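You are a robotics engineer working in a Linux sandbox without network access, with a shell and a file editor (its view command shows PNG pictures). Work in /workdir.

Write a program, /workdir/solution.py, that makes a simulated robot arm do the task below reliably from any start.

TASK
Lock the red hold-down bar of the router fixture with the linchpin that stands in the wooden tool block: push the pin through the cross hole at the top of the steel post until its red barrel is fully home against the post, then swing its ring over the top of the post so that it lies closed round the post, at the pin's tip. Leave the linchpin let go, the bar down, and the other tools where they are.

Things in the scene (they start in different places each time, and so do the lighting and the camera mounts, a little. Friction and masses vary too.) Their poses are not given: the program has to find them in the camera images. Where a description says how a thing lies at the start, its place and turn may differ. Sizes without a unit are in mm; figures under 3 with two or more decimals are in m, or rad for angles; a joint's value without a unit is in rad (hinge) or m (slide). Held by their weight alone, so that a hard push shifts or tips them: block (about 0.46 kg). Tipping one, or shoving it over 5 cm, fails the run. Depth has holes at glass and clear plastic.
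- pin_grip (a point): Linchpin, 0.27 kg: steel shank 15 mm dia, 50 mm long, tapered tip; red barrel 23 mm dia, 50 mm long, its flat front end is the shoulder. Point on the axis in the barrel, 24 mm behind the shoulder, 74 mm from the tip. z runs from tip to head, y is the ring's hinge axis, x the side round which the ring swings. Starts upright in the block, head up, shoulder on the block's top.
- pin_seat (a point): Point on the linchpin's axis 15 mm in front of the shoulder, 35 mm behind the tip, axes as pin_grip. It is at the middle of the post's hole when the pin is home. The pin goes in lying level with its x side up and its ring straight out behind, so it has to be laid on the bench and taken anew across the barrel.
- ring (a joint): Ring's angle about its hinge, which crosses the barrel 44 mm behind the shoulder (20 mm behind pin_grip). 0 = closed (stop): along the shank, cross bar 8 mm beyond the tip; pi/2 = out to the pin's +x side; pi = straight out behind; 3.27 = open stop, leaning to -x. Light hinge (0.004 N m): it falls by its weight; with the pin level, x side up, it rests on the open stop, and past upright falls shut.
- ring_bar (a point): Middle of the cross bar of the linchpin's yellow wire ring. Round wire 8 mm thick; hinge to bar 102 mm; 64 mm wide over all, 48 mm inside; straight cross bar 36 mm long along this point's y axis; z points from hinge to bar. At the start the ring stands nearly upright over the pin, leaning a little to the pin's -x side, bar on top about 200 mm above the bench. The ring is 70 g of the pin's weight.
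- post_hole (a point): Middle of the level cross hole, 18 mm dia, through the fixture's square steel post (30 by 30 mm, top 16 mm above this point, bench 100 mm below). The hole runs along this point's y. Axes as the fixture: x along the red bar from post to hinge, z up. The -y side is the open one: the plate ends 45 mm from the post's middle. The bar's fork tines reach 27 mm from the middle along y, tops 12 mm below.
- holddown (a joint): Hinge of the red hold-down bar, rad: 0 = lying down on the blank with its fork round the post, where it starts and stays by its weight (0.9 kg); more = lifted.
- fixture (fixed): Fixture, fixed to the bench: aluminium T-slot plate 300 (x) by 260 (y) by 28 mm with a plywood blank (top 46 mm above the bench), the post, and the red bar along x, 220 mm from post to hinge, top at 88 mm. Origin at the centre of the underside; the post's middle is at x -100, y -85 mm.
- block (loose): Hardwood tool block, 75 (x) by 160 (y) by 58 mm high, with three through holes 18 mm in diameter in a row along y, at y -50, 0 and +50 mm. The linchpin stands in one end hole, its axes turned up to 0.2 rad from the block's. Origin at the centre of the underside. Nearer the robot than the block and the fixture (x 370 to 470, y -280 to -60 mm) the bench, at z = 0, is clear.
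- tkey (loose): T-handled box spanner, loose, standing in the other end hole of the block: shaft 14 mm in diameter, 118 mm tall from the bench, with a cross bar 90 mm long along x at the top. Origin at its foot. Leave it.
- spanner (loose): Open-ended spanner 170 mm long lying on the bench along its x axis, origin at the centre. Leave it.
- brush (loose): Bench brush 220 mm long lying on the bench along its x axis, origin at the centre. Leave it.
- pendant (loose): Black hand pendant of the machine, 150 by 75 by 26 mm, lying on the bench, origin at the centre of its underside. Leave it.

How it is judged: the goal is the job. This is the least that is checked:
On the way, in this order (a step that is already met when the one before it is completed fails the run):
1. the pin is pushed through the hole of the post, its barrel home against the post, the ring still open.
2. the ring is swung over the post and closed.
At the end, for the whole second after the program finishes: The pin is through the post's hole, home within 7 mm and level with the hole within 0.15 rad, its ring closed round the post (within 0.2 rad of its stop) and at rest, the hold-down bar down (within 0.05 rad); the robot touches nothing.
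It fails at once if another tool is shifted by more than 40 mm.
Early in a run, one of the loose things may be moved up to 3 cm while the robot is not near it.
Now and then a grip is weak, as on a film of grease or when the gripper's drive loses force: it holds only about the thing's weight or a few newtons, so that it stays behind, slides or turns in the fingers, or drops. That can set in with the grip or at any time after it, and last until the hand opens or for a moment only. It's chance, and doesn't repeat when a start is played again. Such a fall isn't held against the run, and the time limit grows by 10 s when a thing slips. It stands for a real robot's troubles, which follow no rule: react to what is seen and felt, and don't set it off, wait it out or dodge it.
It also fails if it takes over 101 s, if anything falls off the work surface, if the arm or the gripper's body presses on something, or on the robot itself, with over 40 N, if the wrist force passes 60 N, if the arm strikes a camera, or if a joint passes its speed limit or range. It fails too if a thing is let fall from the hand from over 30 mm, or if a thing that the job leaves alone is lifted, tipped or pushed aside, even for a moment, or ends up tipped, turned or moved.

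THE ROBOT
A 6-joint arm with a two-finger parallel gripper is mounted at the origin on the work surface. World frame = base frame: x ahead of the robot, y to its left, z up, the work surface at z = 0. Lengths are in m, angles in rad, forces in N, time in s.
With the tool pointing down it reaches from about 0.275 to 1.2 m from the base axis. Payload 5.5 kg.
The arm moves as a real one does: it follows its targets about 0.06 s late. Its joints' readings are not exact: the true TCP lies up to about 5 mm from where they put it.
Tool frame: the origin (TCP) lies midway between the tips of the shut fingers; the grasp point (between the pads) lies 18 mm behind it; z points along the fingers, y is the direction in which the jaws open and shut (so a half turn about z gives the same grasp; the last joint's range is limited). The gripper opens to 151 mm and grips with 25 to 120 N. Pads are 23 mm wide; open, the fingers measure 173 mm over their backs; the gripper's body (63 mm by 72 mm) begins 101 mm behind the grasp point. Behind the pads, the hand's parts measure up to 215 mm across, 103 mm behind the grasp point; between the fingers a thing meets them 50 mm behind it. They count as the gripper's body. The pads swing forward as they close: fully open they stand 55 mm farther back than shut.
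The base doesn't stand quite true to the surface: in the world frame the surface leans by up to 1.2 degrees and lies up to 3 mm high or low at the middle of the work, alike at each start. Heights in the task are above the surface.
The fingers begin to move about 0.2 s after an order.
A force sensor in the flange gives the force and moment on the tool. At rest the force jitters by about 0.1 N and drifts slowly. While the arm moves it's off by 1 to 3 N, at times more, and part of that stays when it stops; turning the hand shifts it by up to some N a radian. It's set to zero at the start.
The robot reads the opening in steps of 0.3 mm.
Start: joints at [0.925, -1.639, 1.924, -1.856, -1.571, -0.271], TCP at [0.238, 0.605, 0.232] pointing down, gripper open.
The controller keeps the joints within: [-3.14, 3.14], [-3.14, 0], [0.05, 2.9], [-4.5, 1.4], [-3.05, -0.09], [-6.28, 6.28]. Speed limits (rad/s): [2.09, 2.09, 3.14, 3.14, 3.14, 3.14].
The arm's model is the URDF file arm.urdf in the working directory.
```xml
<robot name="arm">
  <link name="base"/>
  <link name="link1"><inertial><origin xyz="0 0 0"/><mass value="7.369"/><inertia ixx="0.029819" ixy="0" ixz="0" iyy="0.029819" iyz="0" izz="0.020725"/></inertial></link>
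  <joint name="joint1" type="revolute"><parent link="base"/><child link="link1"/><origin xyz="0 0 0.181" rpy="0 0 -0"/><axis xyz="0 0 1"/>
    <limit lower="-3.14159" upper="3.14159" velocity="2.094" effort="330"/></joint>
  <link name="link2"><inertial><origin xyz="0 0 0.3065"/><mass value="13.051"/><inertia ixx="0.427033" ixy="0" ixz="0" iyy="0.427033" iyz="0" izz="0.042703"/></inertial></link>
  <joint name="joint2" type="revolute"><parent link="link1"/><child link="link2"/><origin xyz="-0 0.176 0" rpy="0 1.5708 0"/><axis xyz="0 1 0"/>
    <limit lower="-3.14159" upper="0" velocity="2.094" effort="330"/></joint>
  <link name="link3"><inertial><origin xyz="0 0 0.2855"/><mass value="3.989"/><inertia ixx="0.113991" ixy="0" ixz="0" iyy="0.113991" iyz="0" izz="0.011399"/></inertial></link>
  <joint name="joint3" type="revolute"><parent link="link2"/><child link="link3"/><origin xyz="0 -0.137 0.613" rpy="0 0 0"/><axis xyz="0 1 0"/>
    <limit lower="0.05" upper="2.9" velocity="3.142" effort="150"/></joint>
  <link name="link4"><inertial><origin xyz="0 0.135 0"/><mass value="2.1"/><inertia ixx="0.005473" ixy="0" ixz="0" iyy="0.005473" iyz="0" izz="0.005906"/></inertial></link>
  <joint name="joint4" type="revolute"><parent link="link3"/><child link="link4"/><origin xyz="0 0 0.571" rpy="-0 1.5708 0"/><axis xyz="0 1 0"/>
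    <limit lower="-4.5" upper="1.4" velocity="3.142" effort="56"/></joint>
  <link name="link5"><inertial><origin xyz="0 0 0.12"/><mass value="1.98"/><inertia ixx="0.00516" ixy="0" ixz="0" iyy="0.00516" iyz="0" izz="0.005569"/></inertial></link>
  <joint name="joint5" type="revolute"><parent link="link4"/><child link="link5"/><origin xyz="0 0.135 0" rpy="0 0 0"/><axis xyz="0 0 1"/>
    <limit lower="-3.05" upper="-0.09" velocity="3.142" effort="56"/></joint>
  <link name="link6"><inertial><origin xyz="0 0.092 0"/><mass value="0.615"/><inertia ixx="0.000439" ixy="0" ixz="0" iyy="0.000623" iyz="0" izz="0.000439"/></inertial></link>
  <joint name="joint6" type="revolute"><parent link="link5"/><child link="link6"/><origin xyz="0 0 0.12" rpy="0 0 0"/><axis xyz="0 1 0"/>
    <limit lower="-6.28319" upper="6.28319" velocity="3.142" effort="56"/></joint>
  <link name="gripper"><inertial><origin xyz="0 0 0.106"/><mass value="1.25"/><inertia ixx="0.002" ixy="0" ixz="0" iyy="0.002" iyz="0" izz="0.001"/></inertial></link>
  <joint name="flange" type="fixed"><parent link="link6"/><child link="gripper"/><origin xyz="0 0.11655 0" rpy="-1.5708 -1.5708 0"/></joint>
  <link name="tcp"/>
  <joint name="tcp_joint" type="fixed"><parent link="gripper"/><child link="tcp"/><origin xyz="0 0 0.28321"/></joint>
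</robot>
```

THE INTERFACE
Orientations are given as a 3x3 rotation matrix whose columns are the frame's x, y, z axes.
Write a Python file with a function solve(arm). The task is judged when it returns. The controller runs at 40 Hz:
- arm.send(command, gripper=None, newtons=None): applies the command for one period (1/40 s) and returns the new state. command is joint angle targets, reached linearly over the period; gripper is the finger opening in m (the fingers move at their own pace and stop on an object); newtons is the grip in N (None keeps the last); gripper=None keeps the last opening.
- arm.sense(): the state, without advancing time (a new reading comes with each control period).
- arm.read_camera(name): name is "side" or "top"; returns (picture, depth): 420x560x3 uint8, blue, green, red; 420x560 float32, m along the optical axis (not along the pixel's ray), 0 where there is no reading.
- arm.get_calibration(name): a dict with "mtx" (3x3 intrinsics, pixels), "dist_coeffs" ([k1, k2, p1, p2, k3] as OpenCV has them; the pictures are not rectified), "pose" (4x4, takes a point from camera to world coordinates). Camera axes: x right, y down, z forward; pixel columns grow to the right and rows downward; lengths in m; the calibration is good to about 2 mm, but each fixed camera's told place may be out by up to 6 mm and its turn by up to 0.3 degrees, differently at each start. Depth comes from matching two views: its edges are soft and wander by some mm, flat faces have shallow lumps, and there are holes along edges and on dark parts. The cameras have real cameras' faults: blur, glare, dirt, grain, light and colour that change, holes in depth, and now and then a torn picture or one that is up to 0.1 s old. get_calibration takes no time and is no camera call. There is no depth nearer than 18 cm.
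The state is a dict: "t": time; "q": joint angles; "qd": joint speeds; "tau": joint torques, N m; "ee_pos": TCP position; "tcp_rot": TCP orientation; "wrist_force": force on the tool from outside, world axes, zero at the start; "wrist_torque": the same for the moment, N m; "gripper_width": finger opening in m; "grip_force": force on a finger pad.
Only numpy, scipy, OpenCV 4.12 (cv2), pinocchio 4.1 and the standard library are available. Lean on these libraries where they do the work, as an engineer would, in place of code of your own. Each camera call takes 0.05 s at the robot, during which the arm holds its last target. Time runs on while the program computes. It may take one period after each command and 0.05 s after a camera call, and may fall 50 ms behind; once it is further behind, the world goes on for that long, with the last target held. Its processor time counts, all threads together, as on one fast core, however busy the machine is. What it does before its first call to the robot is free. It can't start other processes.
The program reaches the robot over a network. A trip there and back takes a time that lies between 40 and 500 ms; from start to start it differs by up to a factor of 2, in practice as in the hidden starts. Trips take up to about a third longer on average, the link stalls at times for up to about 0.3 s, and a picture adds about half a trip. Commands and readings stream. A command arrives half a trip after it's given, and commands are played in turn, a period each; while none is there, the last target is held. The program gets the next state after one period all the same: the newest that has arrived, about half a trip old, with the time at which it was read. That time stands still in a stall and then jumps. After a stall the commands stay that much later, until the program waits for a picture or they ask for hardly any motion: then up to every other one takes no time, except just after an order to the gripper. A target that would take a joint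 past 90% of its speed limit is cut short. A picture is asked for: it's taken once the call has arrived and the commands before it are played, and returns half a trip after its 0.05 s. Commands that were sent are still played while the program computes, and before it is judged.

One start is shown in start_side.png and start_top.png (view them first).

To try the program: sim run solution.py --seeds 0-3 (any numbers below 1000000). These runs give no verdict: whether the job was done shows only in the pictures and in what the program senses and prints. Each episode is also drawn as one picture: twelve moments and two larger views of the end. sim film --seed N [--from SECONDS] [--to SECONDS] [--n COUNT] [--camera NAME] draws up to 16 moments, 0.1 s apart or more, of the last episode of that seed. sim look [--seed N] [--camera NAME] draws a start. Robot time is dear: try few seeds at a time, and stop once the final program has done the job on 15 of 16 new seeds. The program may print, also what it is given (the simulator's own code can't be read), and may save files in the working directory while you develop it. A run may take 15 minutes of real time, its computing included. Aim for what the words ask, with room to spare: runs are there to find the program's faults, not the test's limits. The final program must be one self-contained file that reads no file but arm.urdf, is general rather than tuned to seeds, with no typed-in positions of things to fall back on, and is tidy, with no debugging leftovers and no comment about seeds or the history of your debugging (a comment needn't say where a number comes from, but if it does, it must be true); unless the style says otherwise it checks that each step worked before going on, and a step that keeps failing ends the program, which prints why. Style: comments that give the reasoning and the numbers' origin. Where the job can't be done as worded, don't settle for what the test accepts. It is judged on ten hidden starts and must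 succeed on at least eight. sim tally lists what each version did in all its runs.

```bash
cd /workdir; ls -la; sim --help; nproc; python3 -V
```

View /workdir/start_side.png

View /workdir/start_top.png

```text
total 664
drwxr-xr-x  3 agent agent   4096 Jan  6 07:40 .
drwxr-xr-x 23 root  root    4096 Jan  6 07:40 ..
-rw-r--r--  1 agent agent   2863 Jan  1  1970 arm.urdf
drwxr-xr-x  2 agent agent   4096 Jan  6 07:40 pics
-rw-r--r--  1 agent agent 304525 Jan  1  1970 start_side.png
-rw-r--r--  1 agent agent 355506 Jan  1  1970 start_top.png
usage: sim [-h] {run,look,film,tally} ...

positional arguments:
  {run,look,film,tally}

options:
  -h, --help            show this help message and exit
4
Python 3.13.15
```

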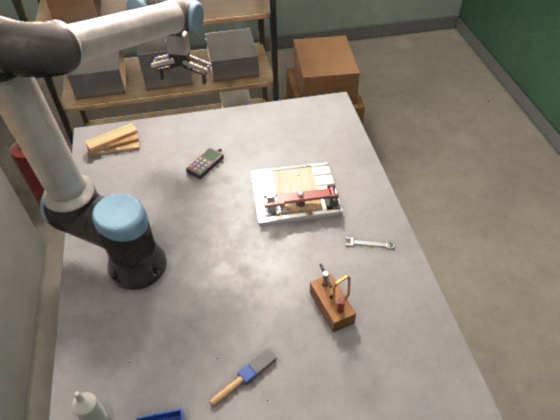

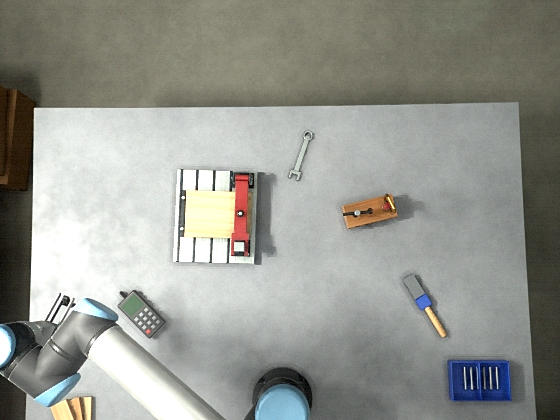

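```bash
cd /workdir; for c in run look film tally; do sim $c --help; done; ls pics; cat arm.urdf | head -5; python3 -c "import matplotlib; print(matplotlib.__version__)"; pip list 2>/dev/null
```

```bash
cd /workdir; python3 -c "
import cv2
a=cv2.imread('start_side.png');b=cv2.imread('start_top.png')
f=lambda i,x,y,w,h:cv2.resize(i[y:y+h,x:x+w],None,fx=6,fy=6,interpolation=cv2.INTER_CUBIC)
import numpy as np
cv2.imwrite('z.png',np.vstack([np.hstack([f(a,240,140,120,100),f(a,280,245,120,100)]),np.hstack([f(b,160,165,120,100),f(b,320,165,120,100)])]))"
```

View /workdir/z.png

```text
usage: sim run [-h] [--seeds SEEDS] [--film] program

positional arguments:
  program

options:
  -h, --help     show this help message and exit
  --seeds SEEDS
  --film
usage: sim look [-h] [--seed SEED] [--camera CAMERA]

options:
  -h, --help       show this help message and exit
  --seed SEED
  --camera CAMERA
usage: sim film [-h] [--seed SEED] [--from START] [--to STOP] [--n N]
                [--camera CAMERA]

options:
  -h, --help       show this help message and exit
  --seed SEED
  --from START
  --to STOP
  --n N
  --camera CAMERA
usage: sim tally [-h] [program]

positional arguments:
  program

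options:
  -h, --help  show this help message and exit
<robot name="arm">
  <link name="base"/>
  <link name="link1"><inertial><origin xyz="0 0 0"/><mass value="7.369"/><inertia ixx="0.029819" ixy="0" ixz="0" iyy="0.029819" iyz="0" izz="0.020725"/></inertial></link>
  <joint name="joint1" type="revolute"><parent link="base"/><child link="link1"/><origin xyz="0 0 0.181" rpy="0 0 -0"/><axis xyz="0 0 1"/>
    <limit lower="-3.14159" upper="3.14159" velocity="2.094" effort="330"/></joint>
Traceback (most recent call last):
  File "<string>", line 1, in <module>
    import matplotlib; print(matplotlib.__version__)
    ^^^^^^^^^^^^^^^^^
ModuleNotFoundError: No module named 'matplotlib'
```

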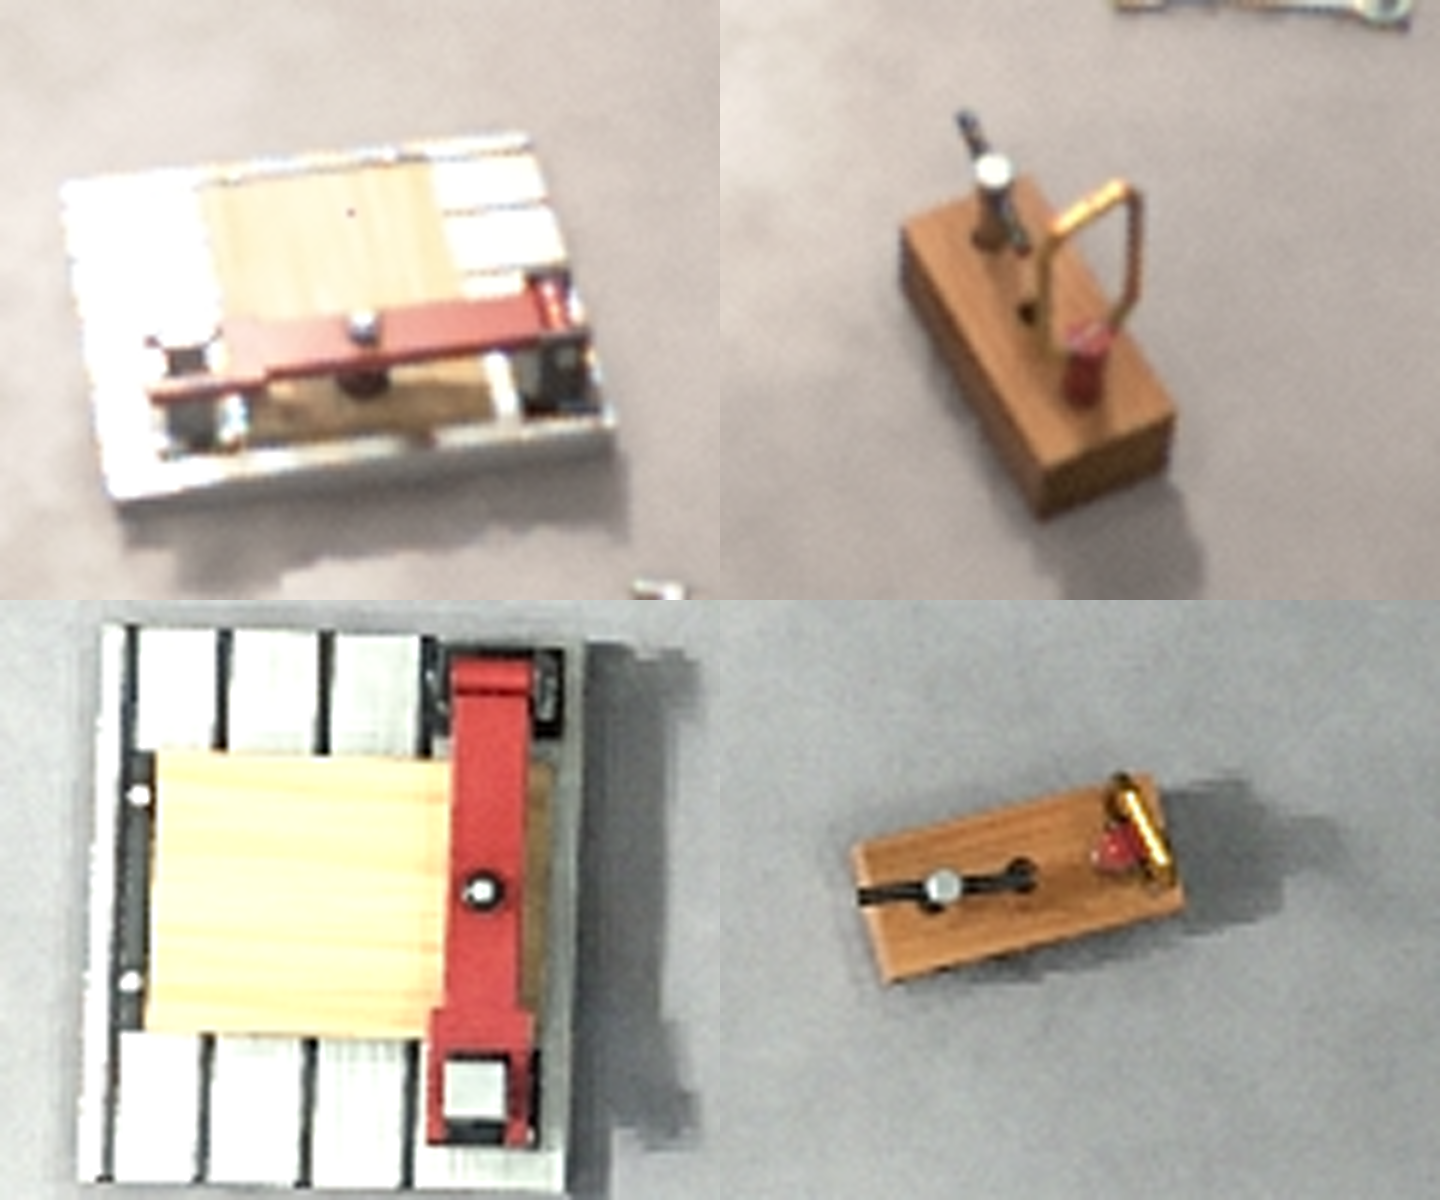

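```bash
cd /workdir; mkdir -p data; cat > grab.py <<'E'
import numpy as np, pickle, time, os
def solve(arm):
    d={'s':arm.sense()}
    for c in ('top','side'):
        d[c+'_cal']=arm.get_calibration(c); d[c]=[]
        for i in range(3):
            d[c].append(arm.read_camera(c)); print(c,arm.sense()['t'])
    n=len(os.listdir('data'))
    fn='data/g_%d.pkl'%time.time_ns()
    pickle.dump(d,open(fn,'wb')); print(fn, d['s'], d['top_cal'], d['side_cal'])
E
time sim run grab.py --seeds 0-7; ls -la data pics
```

```text
seed 0: ran (2.28 s)
  peaks (forces smoothed over 0.04 s; joint_speed as a share of its limit): {'wrist_N': 0.03, 'joint_speed': 0.0}
  printed:
    top 0.1333
    top 0.2833
    top 0.4583
    side 0.6167
    side 0.775
    side 0.9417
    data/g_1799221260839234667.pkl {'t': 0.0, 'q': array([ 0.92499001, -1.63870539,  1.92421909, -1.85629629, -1.57079973,
           -0.271026  ]), 'qd': array([ 0.00181852, -0.00108186, -0.00403183, -0.00149581, -0.00315108,
           -0.00020928]), 'tau': array([-1.37622017e-01, -4.01762168e+01, -4.72629731e+01, -4.55244339e+00,
            1.41613280e-02,  2.25555275e-03]), 'ee_pos': array([0.23796559, 0.60487823, 0.23200105]), 'tcp_rot': array([[ 3.66068096e-01,  9.30588066e-01, -5.54716821e-06],
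           [ 9.30588066e-01, -3.66068096e-01, -1.30198811e-05],
           [-1.41467873e-05, -3.95965437e-07, -1.00000000e+00]]), 'wrist_force': array([0., 0., 0.]), 'wrist_torque': array([-5.36676866e-05, -7.55121496e-04,  4.56780846e-04]), 'grip_force': 0.0, 'gripper_width': 0.1508} {'mtx': array([[618.8875,   0.    , 287.8125],
           [  0.    , 618.8875, 217.2875],
           [  0.    ,   0.    ,   1.    ]]), 'dist_coeffs': array([0.0956, 0.    , 0.    , 0.    , 0.    ]), 'pose': array([[-0.00734047, -0.99719219,  0.07452412,  0.40874864],
           [-0.99991706,  0.00653098, -0.01110006, -0.00277108],
           [ 0.01058218, -0.07459941, -0.99715743,  2.0102446 ],
           [ 0.        ,  0.        ,  0.        ,  1.        ]])} {'mtx': array([[529.43333333,   0.        , 294.2       ],
           [  0.        , 529.43333333, 221.98333333],
           [  0.        ,   0.        ,   1.        ]]), 'dist_coeffs': array([-0.0024,  0.    ,  0.    ,  0.    ,  0.    ]), 'pose': array([[ 0.97440853, -0.1622017 ,  0.15562333,  0.2823883 ],
           [-0.22472321, -0.71907815,  0.65759112, -1.14342253],
           [ 0.00524294, -0.67573458, -0.73712637,  1.3967527 ],
           [ 0.        ,  0.        ,  0.        ,  1.        ]])}
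seed 1: ran (2.65 s)
  peaks (forces smoothed over 0.04 s; joint_speed as a share of its limit): {'wrist_N': 0.03, 'joint_speed': 0.0}
  printed:
    top 0.175
    top 0.4
    top 0.625
    side 0.8417
    side 1.0667
    side 1.2917
    data/g_1799221260991012548.pkl {'t': 0.0, 'q': array([ 0.92500209, -1.63869432,  1.92420225, -1.85630831, -1.57079632,
           -0.27099405]), 'qd': array([-7.88515892e-04,  7.55919221e-04, -3.47579227e-03, -8.36764620e-05,
            4.10349962e-03,  3.08020305e-03]), 'tau': array([-1.36390421e-01, -4.01836643e+01, -4.72601622e+01, -4.55159996e+00,
            2.04372717e-02,  5.27262832e-03]), 'ee_pos': array([0.23796611, 0.60489376, 0.23200681]), 'tcp_rot': array([[ 3.66086587e-01,  9.30580792e-01,  2.43978479e-06],
           [ 9.30580792e-01, -3.66086587e-01,  3.24799192e-06],
           [ 3.91569138e-06,  1.08137059e-06, -1.00000000e+00]]), 'wrist_force': array([0., 0., 0.]), 'wrist_torque': array([0.00875229, 0.00583452, 0.00329796]), 'grip_force': 0.0, 'gripper_width': 0.1508} {'mtx': array([[618.8875,   0.    , 287.8125],
           [  0.    , 618.8875, 217.2875],
           [  0.    ,   0.    ,   1.    ]]), 'dist_coeffs': array([0.0956, 0.    , 0.    , 0.    , 0.    ]), 'pose': array([[-0.02013724, -0.99658028,  0.08013884,  0.39128917],
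           [-0.9997799 ,  0.0196002 , -0.00748252,  0.00801097],
           [ 0.00588619, -0.08027188, -0.99675563,  2.03123632],
           [ 0.        ,  0.        ,  0.        ,  1.        ]])} {'mtx': array([[529.43333333,   0.        , 294.2       ],
           [  0.        , 529.43333333, 221.98333333],
           [  0.        ,   0.        ,   1.        ]]), 'dist_coeffs': array([-0.0024,  0.    ,  0.    ,  0.    ,  0.    ]), 'pose': array([[ 0.96767514, -0.19914695,  0.15474277,  0.28198676],
           [-0.25148881, -0.71591352,  0.65132266, -1.12895067],
           [-0.01892648, -0.66918482, -0.74285494,  1.41102849],
           [ 0.        ,  0.        ,  0.        ,  1.        ]])}
seed 2: ran (2.24 s)
  peaks (forces smoothed over 0.04 s; joint_speed as a share of its limit): {'wrist_N': 0.03, 'joint_speed': 0.0}
  printed:
    top 0.125
    top 0.275
    top 0.4333
    side 0.5917
    side 0.75
    side 0.9083
    data/g_1799221260694044776.pkl {'t': 0.0, 'q': array([ 0.92501835, -1.63869391,  1.92421002, -1.85629742, -1.57080946,
           -0.27098436]), 'qd': array([-0.00125865, -0.00159788,  0.00214094,  0.00143345,  0.00227676,
           -0.00298138]), 'tau': array([-1.37601615e-01, -4.01886705e+01, -4.72631951e+01, -4.55255661e+00,
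            1.46766671e-02, -4.10726775e-03]), 'ee_pos': array([0.23795524, 0.60488753, 0.23200006]), 'tcp_rot': array([[ 3.66080475e-01,  9.30583197e-01,  1.45290587e-06],
           [ 9.30583196e-01, -3.66080475e-01, -1.98979332e-05],
           [-1.79848018e-05,  8.63629464e-06, -1.00000000e+00]]), 'wrist_force': array([0., 0., 0.]), 'wrist_torque': array([-0.00013436,  0.00127152,  0.00095884]), 'grip_force': 0.0, 'gripper_width': 0.1508} {'mtx': array([[618.8875,   0.    , 287.8125],
           [  0.    , 618.8875, 217.2875],
           [  0.    ,   0.    ,   1.    ]]), 'dist_coeffs': array([0.0956, 0.    , 0.    , 0.    , 0.    ]), 'pose': array([[ 0.01466155, -0.99675613,  0.07913448,  0.40273011],
           [-0.99955339, -0.01667168, -0.02480073,  0.0250182 ],
           [ 0.02603958, -0.07873552, -0.9965554 ,  2.03635121],
           [ 0.        ,  0.        ,  0.        ,  1.        ]])} {'mtx': array([[529.43333333,   0.        , 294.2       ],
           [  0.        , 529.43333333, 221.98333333],
           [  0.        ,   0.        ,   1.        ]]), 'dist_coeffs': array([-0.0024,  0.    ,  0.    ,  0.    ,  0.    ]), 'pose': array([[ 0.97089032, -0.17309592,  0.16555903,  0.27830835],
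           [-0.23929231, -0.73137576,  0.63861466, -1.12480281],
           [ 0.01054427, -0.6596418 , -0.75150617,  1.43275309],
           [ 0.        ,  0.        ,  0.        ,  1.        ]])}
seed 3: ran (2.76 s)
  peaks (forces smoothed over 0.04 s; joint_speed as a share of its limit): {'wrist_N': 0.03, 'joint_speed': 0.0}
  printed:
    top 0.175
    top 0.4167
    top 0.6667
    side 0.9083
    side 1.1583
    side 1.3833
    data/g_1799221260953853531.pkl {'t': 0.0, 'q': array([ 0.92500664, -1.63869608,  1.92419795, -1.85629879, -1.57078006,
           -0.27100042]), 'qd': array([-0.00187951,  0.00197499,  0.00015612,  0.00218391, -0.00075235,
           -0.00209605]), 'tau': array([-1.42355078e-01, -4.01970815e+01, -4.72644745e+01, -4.54618489e+00,
            1.73567118e-02, -8.30666009e-04]), 'ee_pos': array([0.23795727, 0.60489756, 0.23200964]), 'tcp_rot': array([[ 3.66076436e-01,  9.30584785e-01, -1.26309261e-05],
           [ 9.30584785e-01, -3.66076436e-01,  1.02618441e-05],
           [ 4.92563156e-06, -1.55107670e-05, -1.00000000e+00]]), 'wrist_force': array([0., 0., 0.]), 'wrist_torque': array([-0.00689019,  0.00107919,  0.00525257]), 'grip_force': 0.0, 'gripper_width': 0.1508} {'mtx': array([[618.8875,   0.    , 287.8125],
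           [  0.    , 618.8875, 217.2875],
           [  0.    ,   0.    ,   1.    ]]), 'dist_coeffs': array([0.0956, 0.    , 0.    , 0.    , 0.    ]), 'pose': array([[ 0.02339977, -0.99796851,  0.05925628,  0.415762  ],
           [-0.99970554, -0.02373913, -0.00502943,  0.00822971],
           [ 0.0064259 , -0.05912114, -0.99823013,  2.03740001],
           [ 0.        ,  0.        ,  0.        ,  1.        ]])} {'mtx': array([[529.43333333,   0.        , 294.2       ],
           [  0.        , 529.43333333, 221.98333333],
           [  0.        ,   0.        ,   1.        ]]), 'dist_coeffs': array([-0.0024,  0.    ,  0.    ,  0.    ,  0.    ]), 'pose': array([[ 0.97160179, -0.17013675,  0.16444891,  0.26193606],
           [-0.23646108, -0.72375399,  0.6482795 , -1.11956221],
           [ 0.00872438, -0.66875529, -0.7434314 ,  1.39725584],
           [ 0.        ,  0.        ,  0.        ,  1.        ]])}
seed 4: ran (2.84 s)
  peaks (forces smoothed over 0.04 s; joint_speed as a share of its limit): {'wrist_N': 0.03, 'joint_speed': 0.0}
  printed:
    top 0.1917
    top 0.45
    top 0.7167
    side 0.9667
    side 1.225
    side 1.475
    data/g_1799221267208853568.pkl {'t': 0.0, 'q': array([ 0.92500494, -1.63869381,  1.92420661, -1.85628911, -1.5707938 ,
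           -0.27100124]), 'qd': array([-0.00047873,  0.00098408, -0.00132878, -0.00160958, -0.00174763,
            0.0006875 ]), 'tau': array([-1.38592080e-01, -4.01930771e+01, -4.72645000e+01, -4.55030438e+00,
            9.59751473e-03, -3.12409998e-03]), 'ee_pos': array([0.23795751, 0.60488698, 0.23200128]), 'tcp_rot': array([[ 3.66077249e-01,  9.30584466e-01, -1.40620741e-05],
           [ 9.30584466e-01, -3.66077249e-01, -1.44631432e-05],
           [-1.86069818e-05, -7.79132002e-06, -1.00000000e+00]]), 'wrist_force': array([0., 0., 0.]), 'wrist_torque': array([ 0.00122227, -0.00228604,  0.01069757]), 'grip_force': 0.0, 'gripper_width': 0.1508} {'mtx': array([[618.8875,   0.    , 287.8125],
           [  0.    , 618.8875, 217.2875],
           [  0.    ,   0.    ,   1.    ]]), 'dist_coeffs': array([0.0956, 0.    , 0.    , 0.    , 0.    ]), 'pose': array([[ 1.20500610e-02, -9.96544904e-01,  8.21769481e-02,
             3.92352891e-01],
           [-9.99926559e-01, -1.21156139e-02, -2.99077384e-04,
            -5.05753463e-03],
           [ 1.29366822e-03, -8.21673090e-02, -9.96617710e-01,
             2.03475322e+00],
           [ 0.00000000e+00,  0.00000000e+00,  0.00000000e+00,
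             1.00000000e+00]])} {'mtx': array([[529.43333333,   0.        , 294.2       ],
           [  0.        , 529.43333333, 221.98333333],
           [  0.        ,   0.        ,   1.        ]]), 'dist_coeffs': array([-0.0024,  0.    ,  0.    ,  0.    ,  0.    ]), 'pose': array([[ 9.80999776e-01, -1.44292320e-01,  1.29688724e-01,
             2.97652427e-01],
           [-1.94008665e-01, -7.28654948e-01,  6.56827683e-01,
            -1.15594773e+00],
           [-2.76860037e-04, -6.69508546e-01, -7.42804301e-01,
             1.42580636e+00],
           [ 0.00000000e+00,  0.00000000e+00,  0.00000000e+00,
             1.00000000e+00]])}
seed 5: ran (2.53 s)
  peaks (forces smoothed over 0.04 s; joint_speed as a share of its limit): {'wrist_N': 0.03, 'joint_speed': 0.0}
  printed:
    top 0.15
    top 0.3583
    top 0.5583
    side 0.7667
    side 0.975
    side 1.175
    data/g_1799221267134906332.pkl {'t': 0.0, 'q': array([ 0.92500755, -1.63870662,  1.92420346, -1.85631721, -1.57079151,
           -0.27101642]), 'qd': array([ 0.00095773,  0.00407011, -0.00209443, -0.00329162,  0.00115432,
           -0.00026856]), 'tau': array([-1.38030306e-01, -4.02034863e+01, -4.72701885e+01, -4.54768670e+00,
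            8.07319481e-03,  2.62790303e-03]), 'ee_pos': array([0.23796263, 0.60489801, 0.23201477]), 'tcp_rot': array([[ 3.66060699e-01,  9.30590976e-01,  1.06184727e-05],
           [ 9.30590976e-01, -3.66060699e-01,  2.21004970e-05],
           [ 2.44535286e-05,  1.79133151e-06, -1.00000000e+00]]), 'wrist_force': array([0., 0., 0.]), 'wrist_torque': array([-0.01029524, -0.00362095, -0.00087833]), 'grip_force': 0.0, 'gripper_width': 0.1508} {'mtx': array([[618.8875,   0.    , 287.8125],
           [  0.    , 618.8875, 217.2875],
           [  0.    ,   0.    ,   1.    ]]), 'dist_coeffs': array([0.0956, 0.    , 0.    , 0.    , 0.    ]), 'pose': array([[-0.01616618, -0.99729869,  0.07165177,  0.40122252],
           [-0.99966785,  0.01468289, -0.02118007,  0.01976431],
           [ 0.0200708 , -0.07197037, -0.99720481,  2.02215847],
           [ 0.        ,  0.        ,  0.        ,  1.        ]])} {'mtx': array([[529.43333333,   0.        , 294.2       ],
           [  0.        , 529.43333333, 221.98333333],
           [  0.        ,   0.        ,   1.        ]]), 'dist_coeffs': array([-0.0024,  0.    ,  0.    ,  0.    ,  0.    ]), 'pose': array([[ 0.96638586, -0.20014095,  0.16137526,  0.26502402],
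           [-0.25652883, -0.70896839,  0.65692982, -1.13220707],
           [-0.0170686 , -0.67624509, -0.73647895,  1.41654386],
           [ 0.        ,  0.        ,  0.        ,  1.        ]])}
seed 6: ran (2.69 s)
  peaks (forces smoothed over 0.04 s; joint_speed as a share of its limit): {'wrist_N': 0.03, 'joint_speed': 0.0}
  printed:
    top 0.15
    top 0.3583
    top 0.5583
    side 0.7667
    side 0.95
    side 1.3417
    data/g_1799221267094552205.pkl {'t': 0.0, 'q': array([ 0.92498893, -1.63870861,  1.92420303, -1.85630397, -1.57081348,
           -0.27098645]), 'qd': array([-2.10473856e-03,  3.34172072e-03,  2.12782866e-05, -1.90724946e-03,
           -1.21537176e-03,  9.68752177e-04]), 'tau': array([-1.40358124e-01, -4.01936766e+01, -4.72635708e+01, -4.54498207e+00,
            2.01120557e-02,  2.52338903e-03]), 'ee_pos': array([0.2379778 , 0.60488418, 0.23201472]), 'tcp_rot': array([[ 3.66105915e-01,  9.30573188e-01,  2.16537454e-05],
           [ 9.30573188e-01, -3.66105915e-01,  2.38390392e-07],
           [ 8.14940398e-06,  2.00631188e-05, -1.00000000e+00]]), 'wrist_force': array([0., 0., 0.]), 'wrist_torque': array([ 0.00127338, -0.00688974,  0.00475073]), 'grip_force': 0.0, 'gripper_width': 0.1508} {'mtx': array([[618.8875,   0.    , 287.8125],
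           [  0.    , 618.8875, 217.2875],
           [  0.    ,   0.    ,   1.    ]]), 'dist_coeffs': array([0.0956, 0.    , 0.    , 0.    , 0.    ]), 'pose': array([[ 0.01274222, -0.9977924 ,  0.0651764 ,  0.42839469],
           [-0.99982833, -0.01359083, -0.01259342, -0.0062085 ],
           [ 0.01345142, -0.06500474, -0.99779429,  2.02476611],
           [ 0.        ,  0.        ,  0.        ,  1.        ]])} {'mtx': array([[529.43333333,   0.        , 294.2       ],
           [  0.        , 529.43333333, 221.98333333],
           [  0.        ,   0.        ,   1.        ]]), 'dist_coeffs': array([-0.0024,  0.    ,  0.    ,  0.    ,  0.    ]), 'pose': array([[ 0.97968435, -0.1319374 ,  0.15103341,  0.28256967],
           [-0.19927695, -0.72502802,  0.65925948, -1.14272835],
           [ 0.02252247, -0.67596367, -0.73659069,  1.41000758],
           [ 0.        ,  0.        ,  0.        ,  1.        ]])}
seed 7: ran (2.37 s)
  peaks (forces smoothed over 0.04 s; joint_speed as a share of its limit): {'wrist_N': 0.03, 'joint_speed': 0.0}
  printed:
    top 0.1333
    top 0.3167
    top 0.4917
    side 0.6667
    side 0.8417
    side 1.025
    data/g_1799221267189526869.pkl {'t': 0.0, 'q': array([ 0.92499335, -1.6386934 ,  1.92420045, -1.85632185, -1.5707937 ,
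           -0.27101251]), 'qd': array([-1.57003686e-03,  2.33755028e-04, -5.72638408e-05,  4.12746009e-04,
            3.11845268e-03, -2.38848492e-03]), 'tau': array([-1.38739552e-01, -4.01872733e+01, -4.72681742e+01, -4.53956578e+00,
            1.03248899e-02, -7.91447608e-03]), 'ee_pos': array([0.23797445, 0.60489747, 0.23200906]), 'tcp_rot': array([[ 3.66077545e-01,  9.30584349e-01,  9.02052801e-06],
           [ 9.30584349e-01, -3.66077546e-01,  1.63286956e-05],
           [ 1.84974413e-05,  2.41679339e-06, -1.00000000e+00]]), 'wrist_force': array([0., 0., 0.]), 'wrist_torque': array([ 0.00811904, -0.00282995, -0.00749634]), 'grip_force': 0.0, 'gripper_width': 0.1508} {'mtx': array([[618.8875,   0.    , 287.8125],
           [  0.    , 618.8875, 217.2875],
           [  0.    ,   0.    ,   1.    ]]), 'dist_coeffs': array([0.0956, 0.    , 0.    , 0.    , 0.    ]), 'pose': array([[ 2.98130160e-02, -9.96052893e-01,  8.36051394e-02,
             3.88050179e-01],
           [-9.99552322e-01, -2.99191361e-02, -1.64184406e-05,
            -1.57486528e-03],
           [ 2.51774718e-03, -8.35672218e-02, -9.96498962e-01,
             2.01535442e+00],
           [ 0.00000000e+00,  0.00000000e+00,  0.00000000e+00,
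             1.00000000e+00]])} {'mtx': array([[529.43333333,   0.        , 294.2       ],
           [  0.        , 529.43333333, 221.98333333],
           [  0.        ,   0.        ,   1.        ]]), 'dist_coeffs': array([-0.0024,  0.    ,  0.    ,  0.    ,  0.    ]), 'pose': array([[ 0.9692031 , -0.19467175,  0.15082525,  0.26399277],
           [-0.24546808, -0.71452391,  0.65513434, -1.1474779 ],
           [-0.0197679 , -0.67198102, -0.74030449,  1.4172706 ],
           [ 0.        ,  0.        ,  0.        ,  1.        ]])}
8 run
data:
total 77224
drwxr-xr-x 2 agent agent    4096 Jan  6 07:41 .
drwxr-xr-x 4 agent agent    4096 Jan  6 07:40 ..
-rw-r--r-- 1 agent agent 9880550 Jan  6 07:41 g_1799221260694044776.pkl
-rw-r--r-- 1 agent agent 9880550 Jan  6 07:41 g_1799221260839234667.pkl
-rw-r--r-- 1 agent agent 9880550 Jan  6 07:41 g_1799221260953853531.pkl
-rw-r--r-- 1 agent agent 9880550 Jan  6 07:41 g_1799221260991012548.pkl
-rw-r--r-- 1 agent agent 9880550 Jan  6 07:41 g_1799221267094552205.pkl
-rw-r--r-- 1 agent agent 9880550 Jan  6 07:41 g_1799221267134906332.pkl
-rw-r--r-- 1 agent agent 9880550 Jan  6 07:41 g_1799221267189526869.pkl
-rw-r--r-- 1 agent agent 9880550 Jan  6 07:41 g_1799221267208853568.pkl

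pics:
total 8
drwxr-xr-x 2 agent agent 4096 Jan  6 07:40 .
drwxr-xr-x 4 agent agent 4096 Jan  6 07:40 ..

real	0m12.935s
user	0m0.025s
sys	0m0.004s
```

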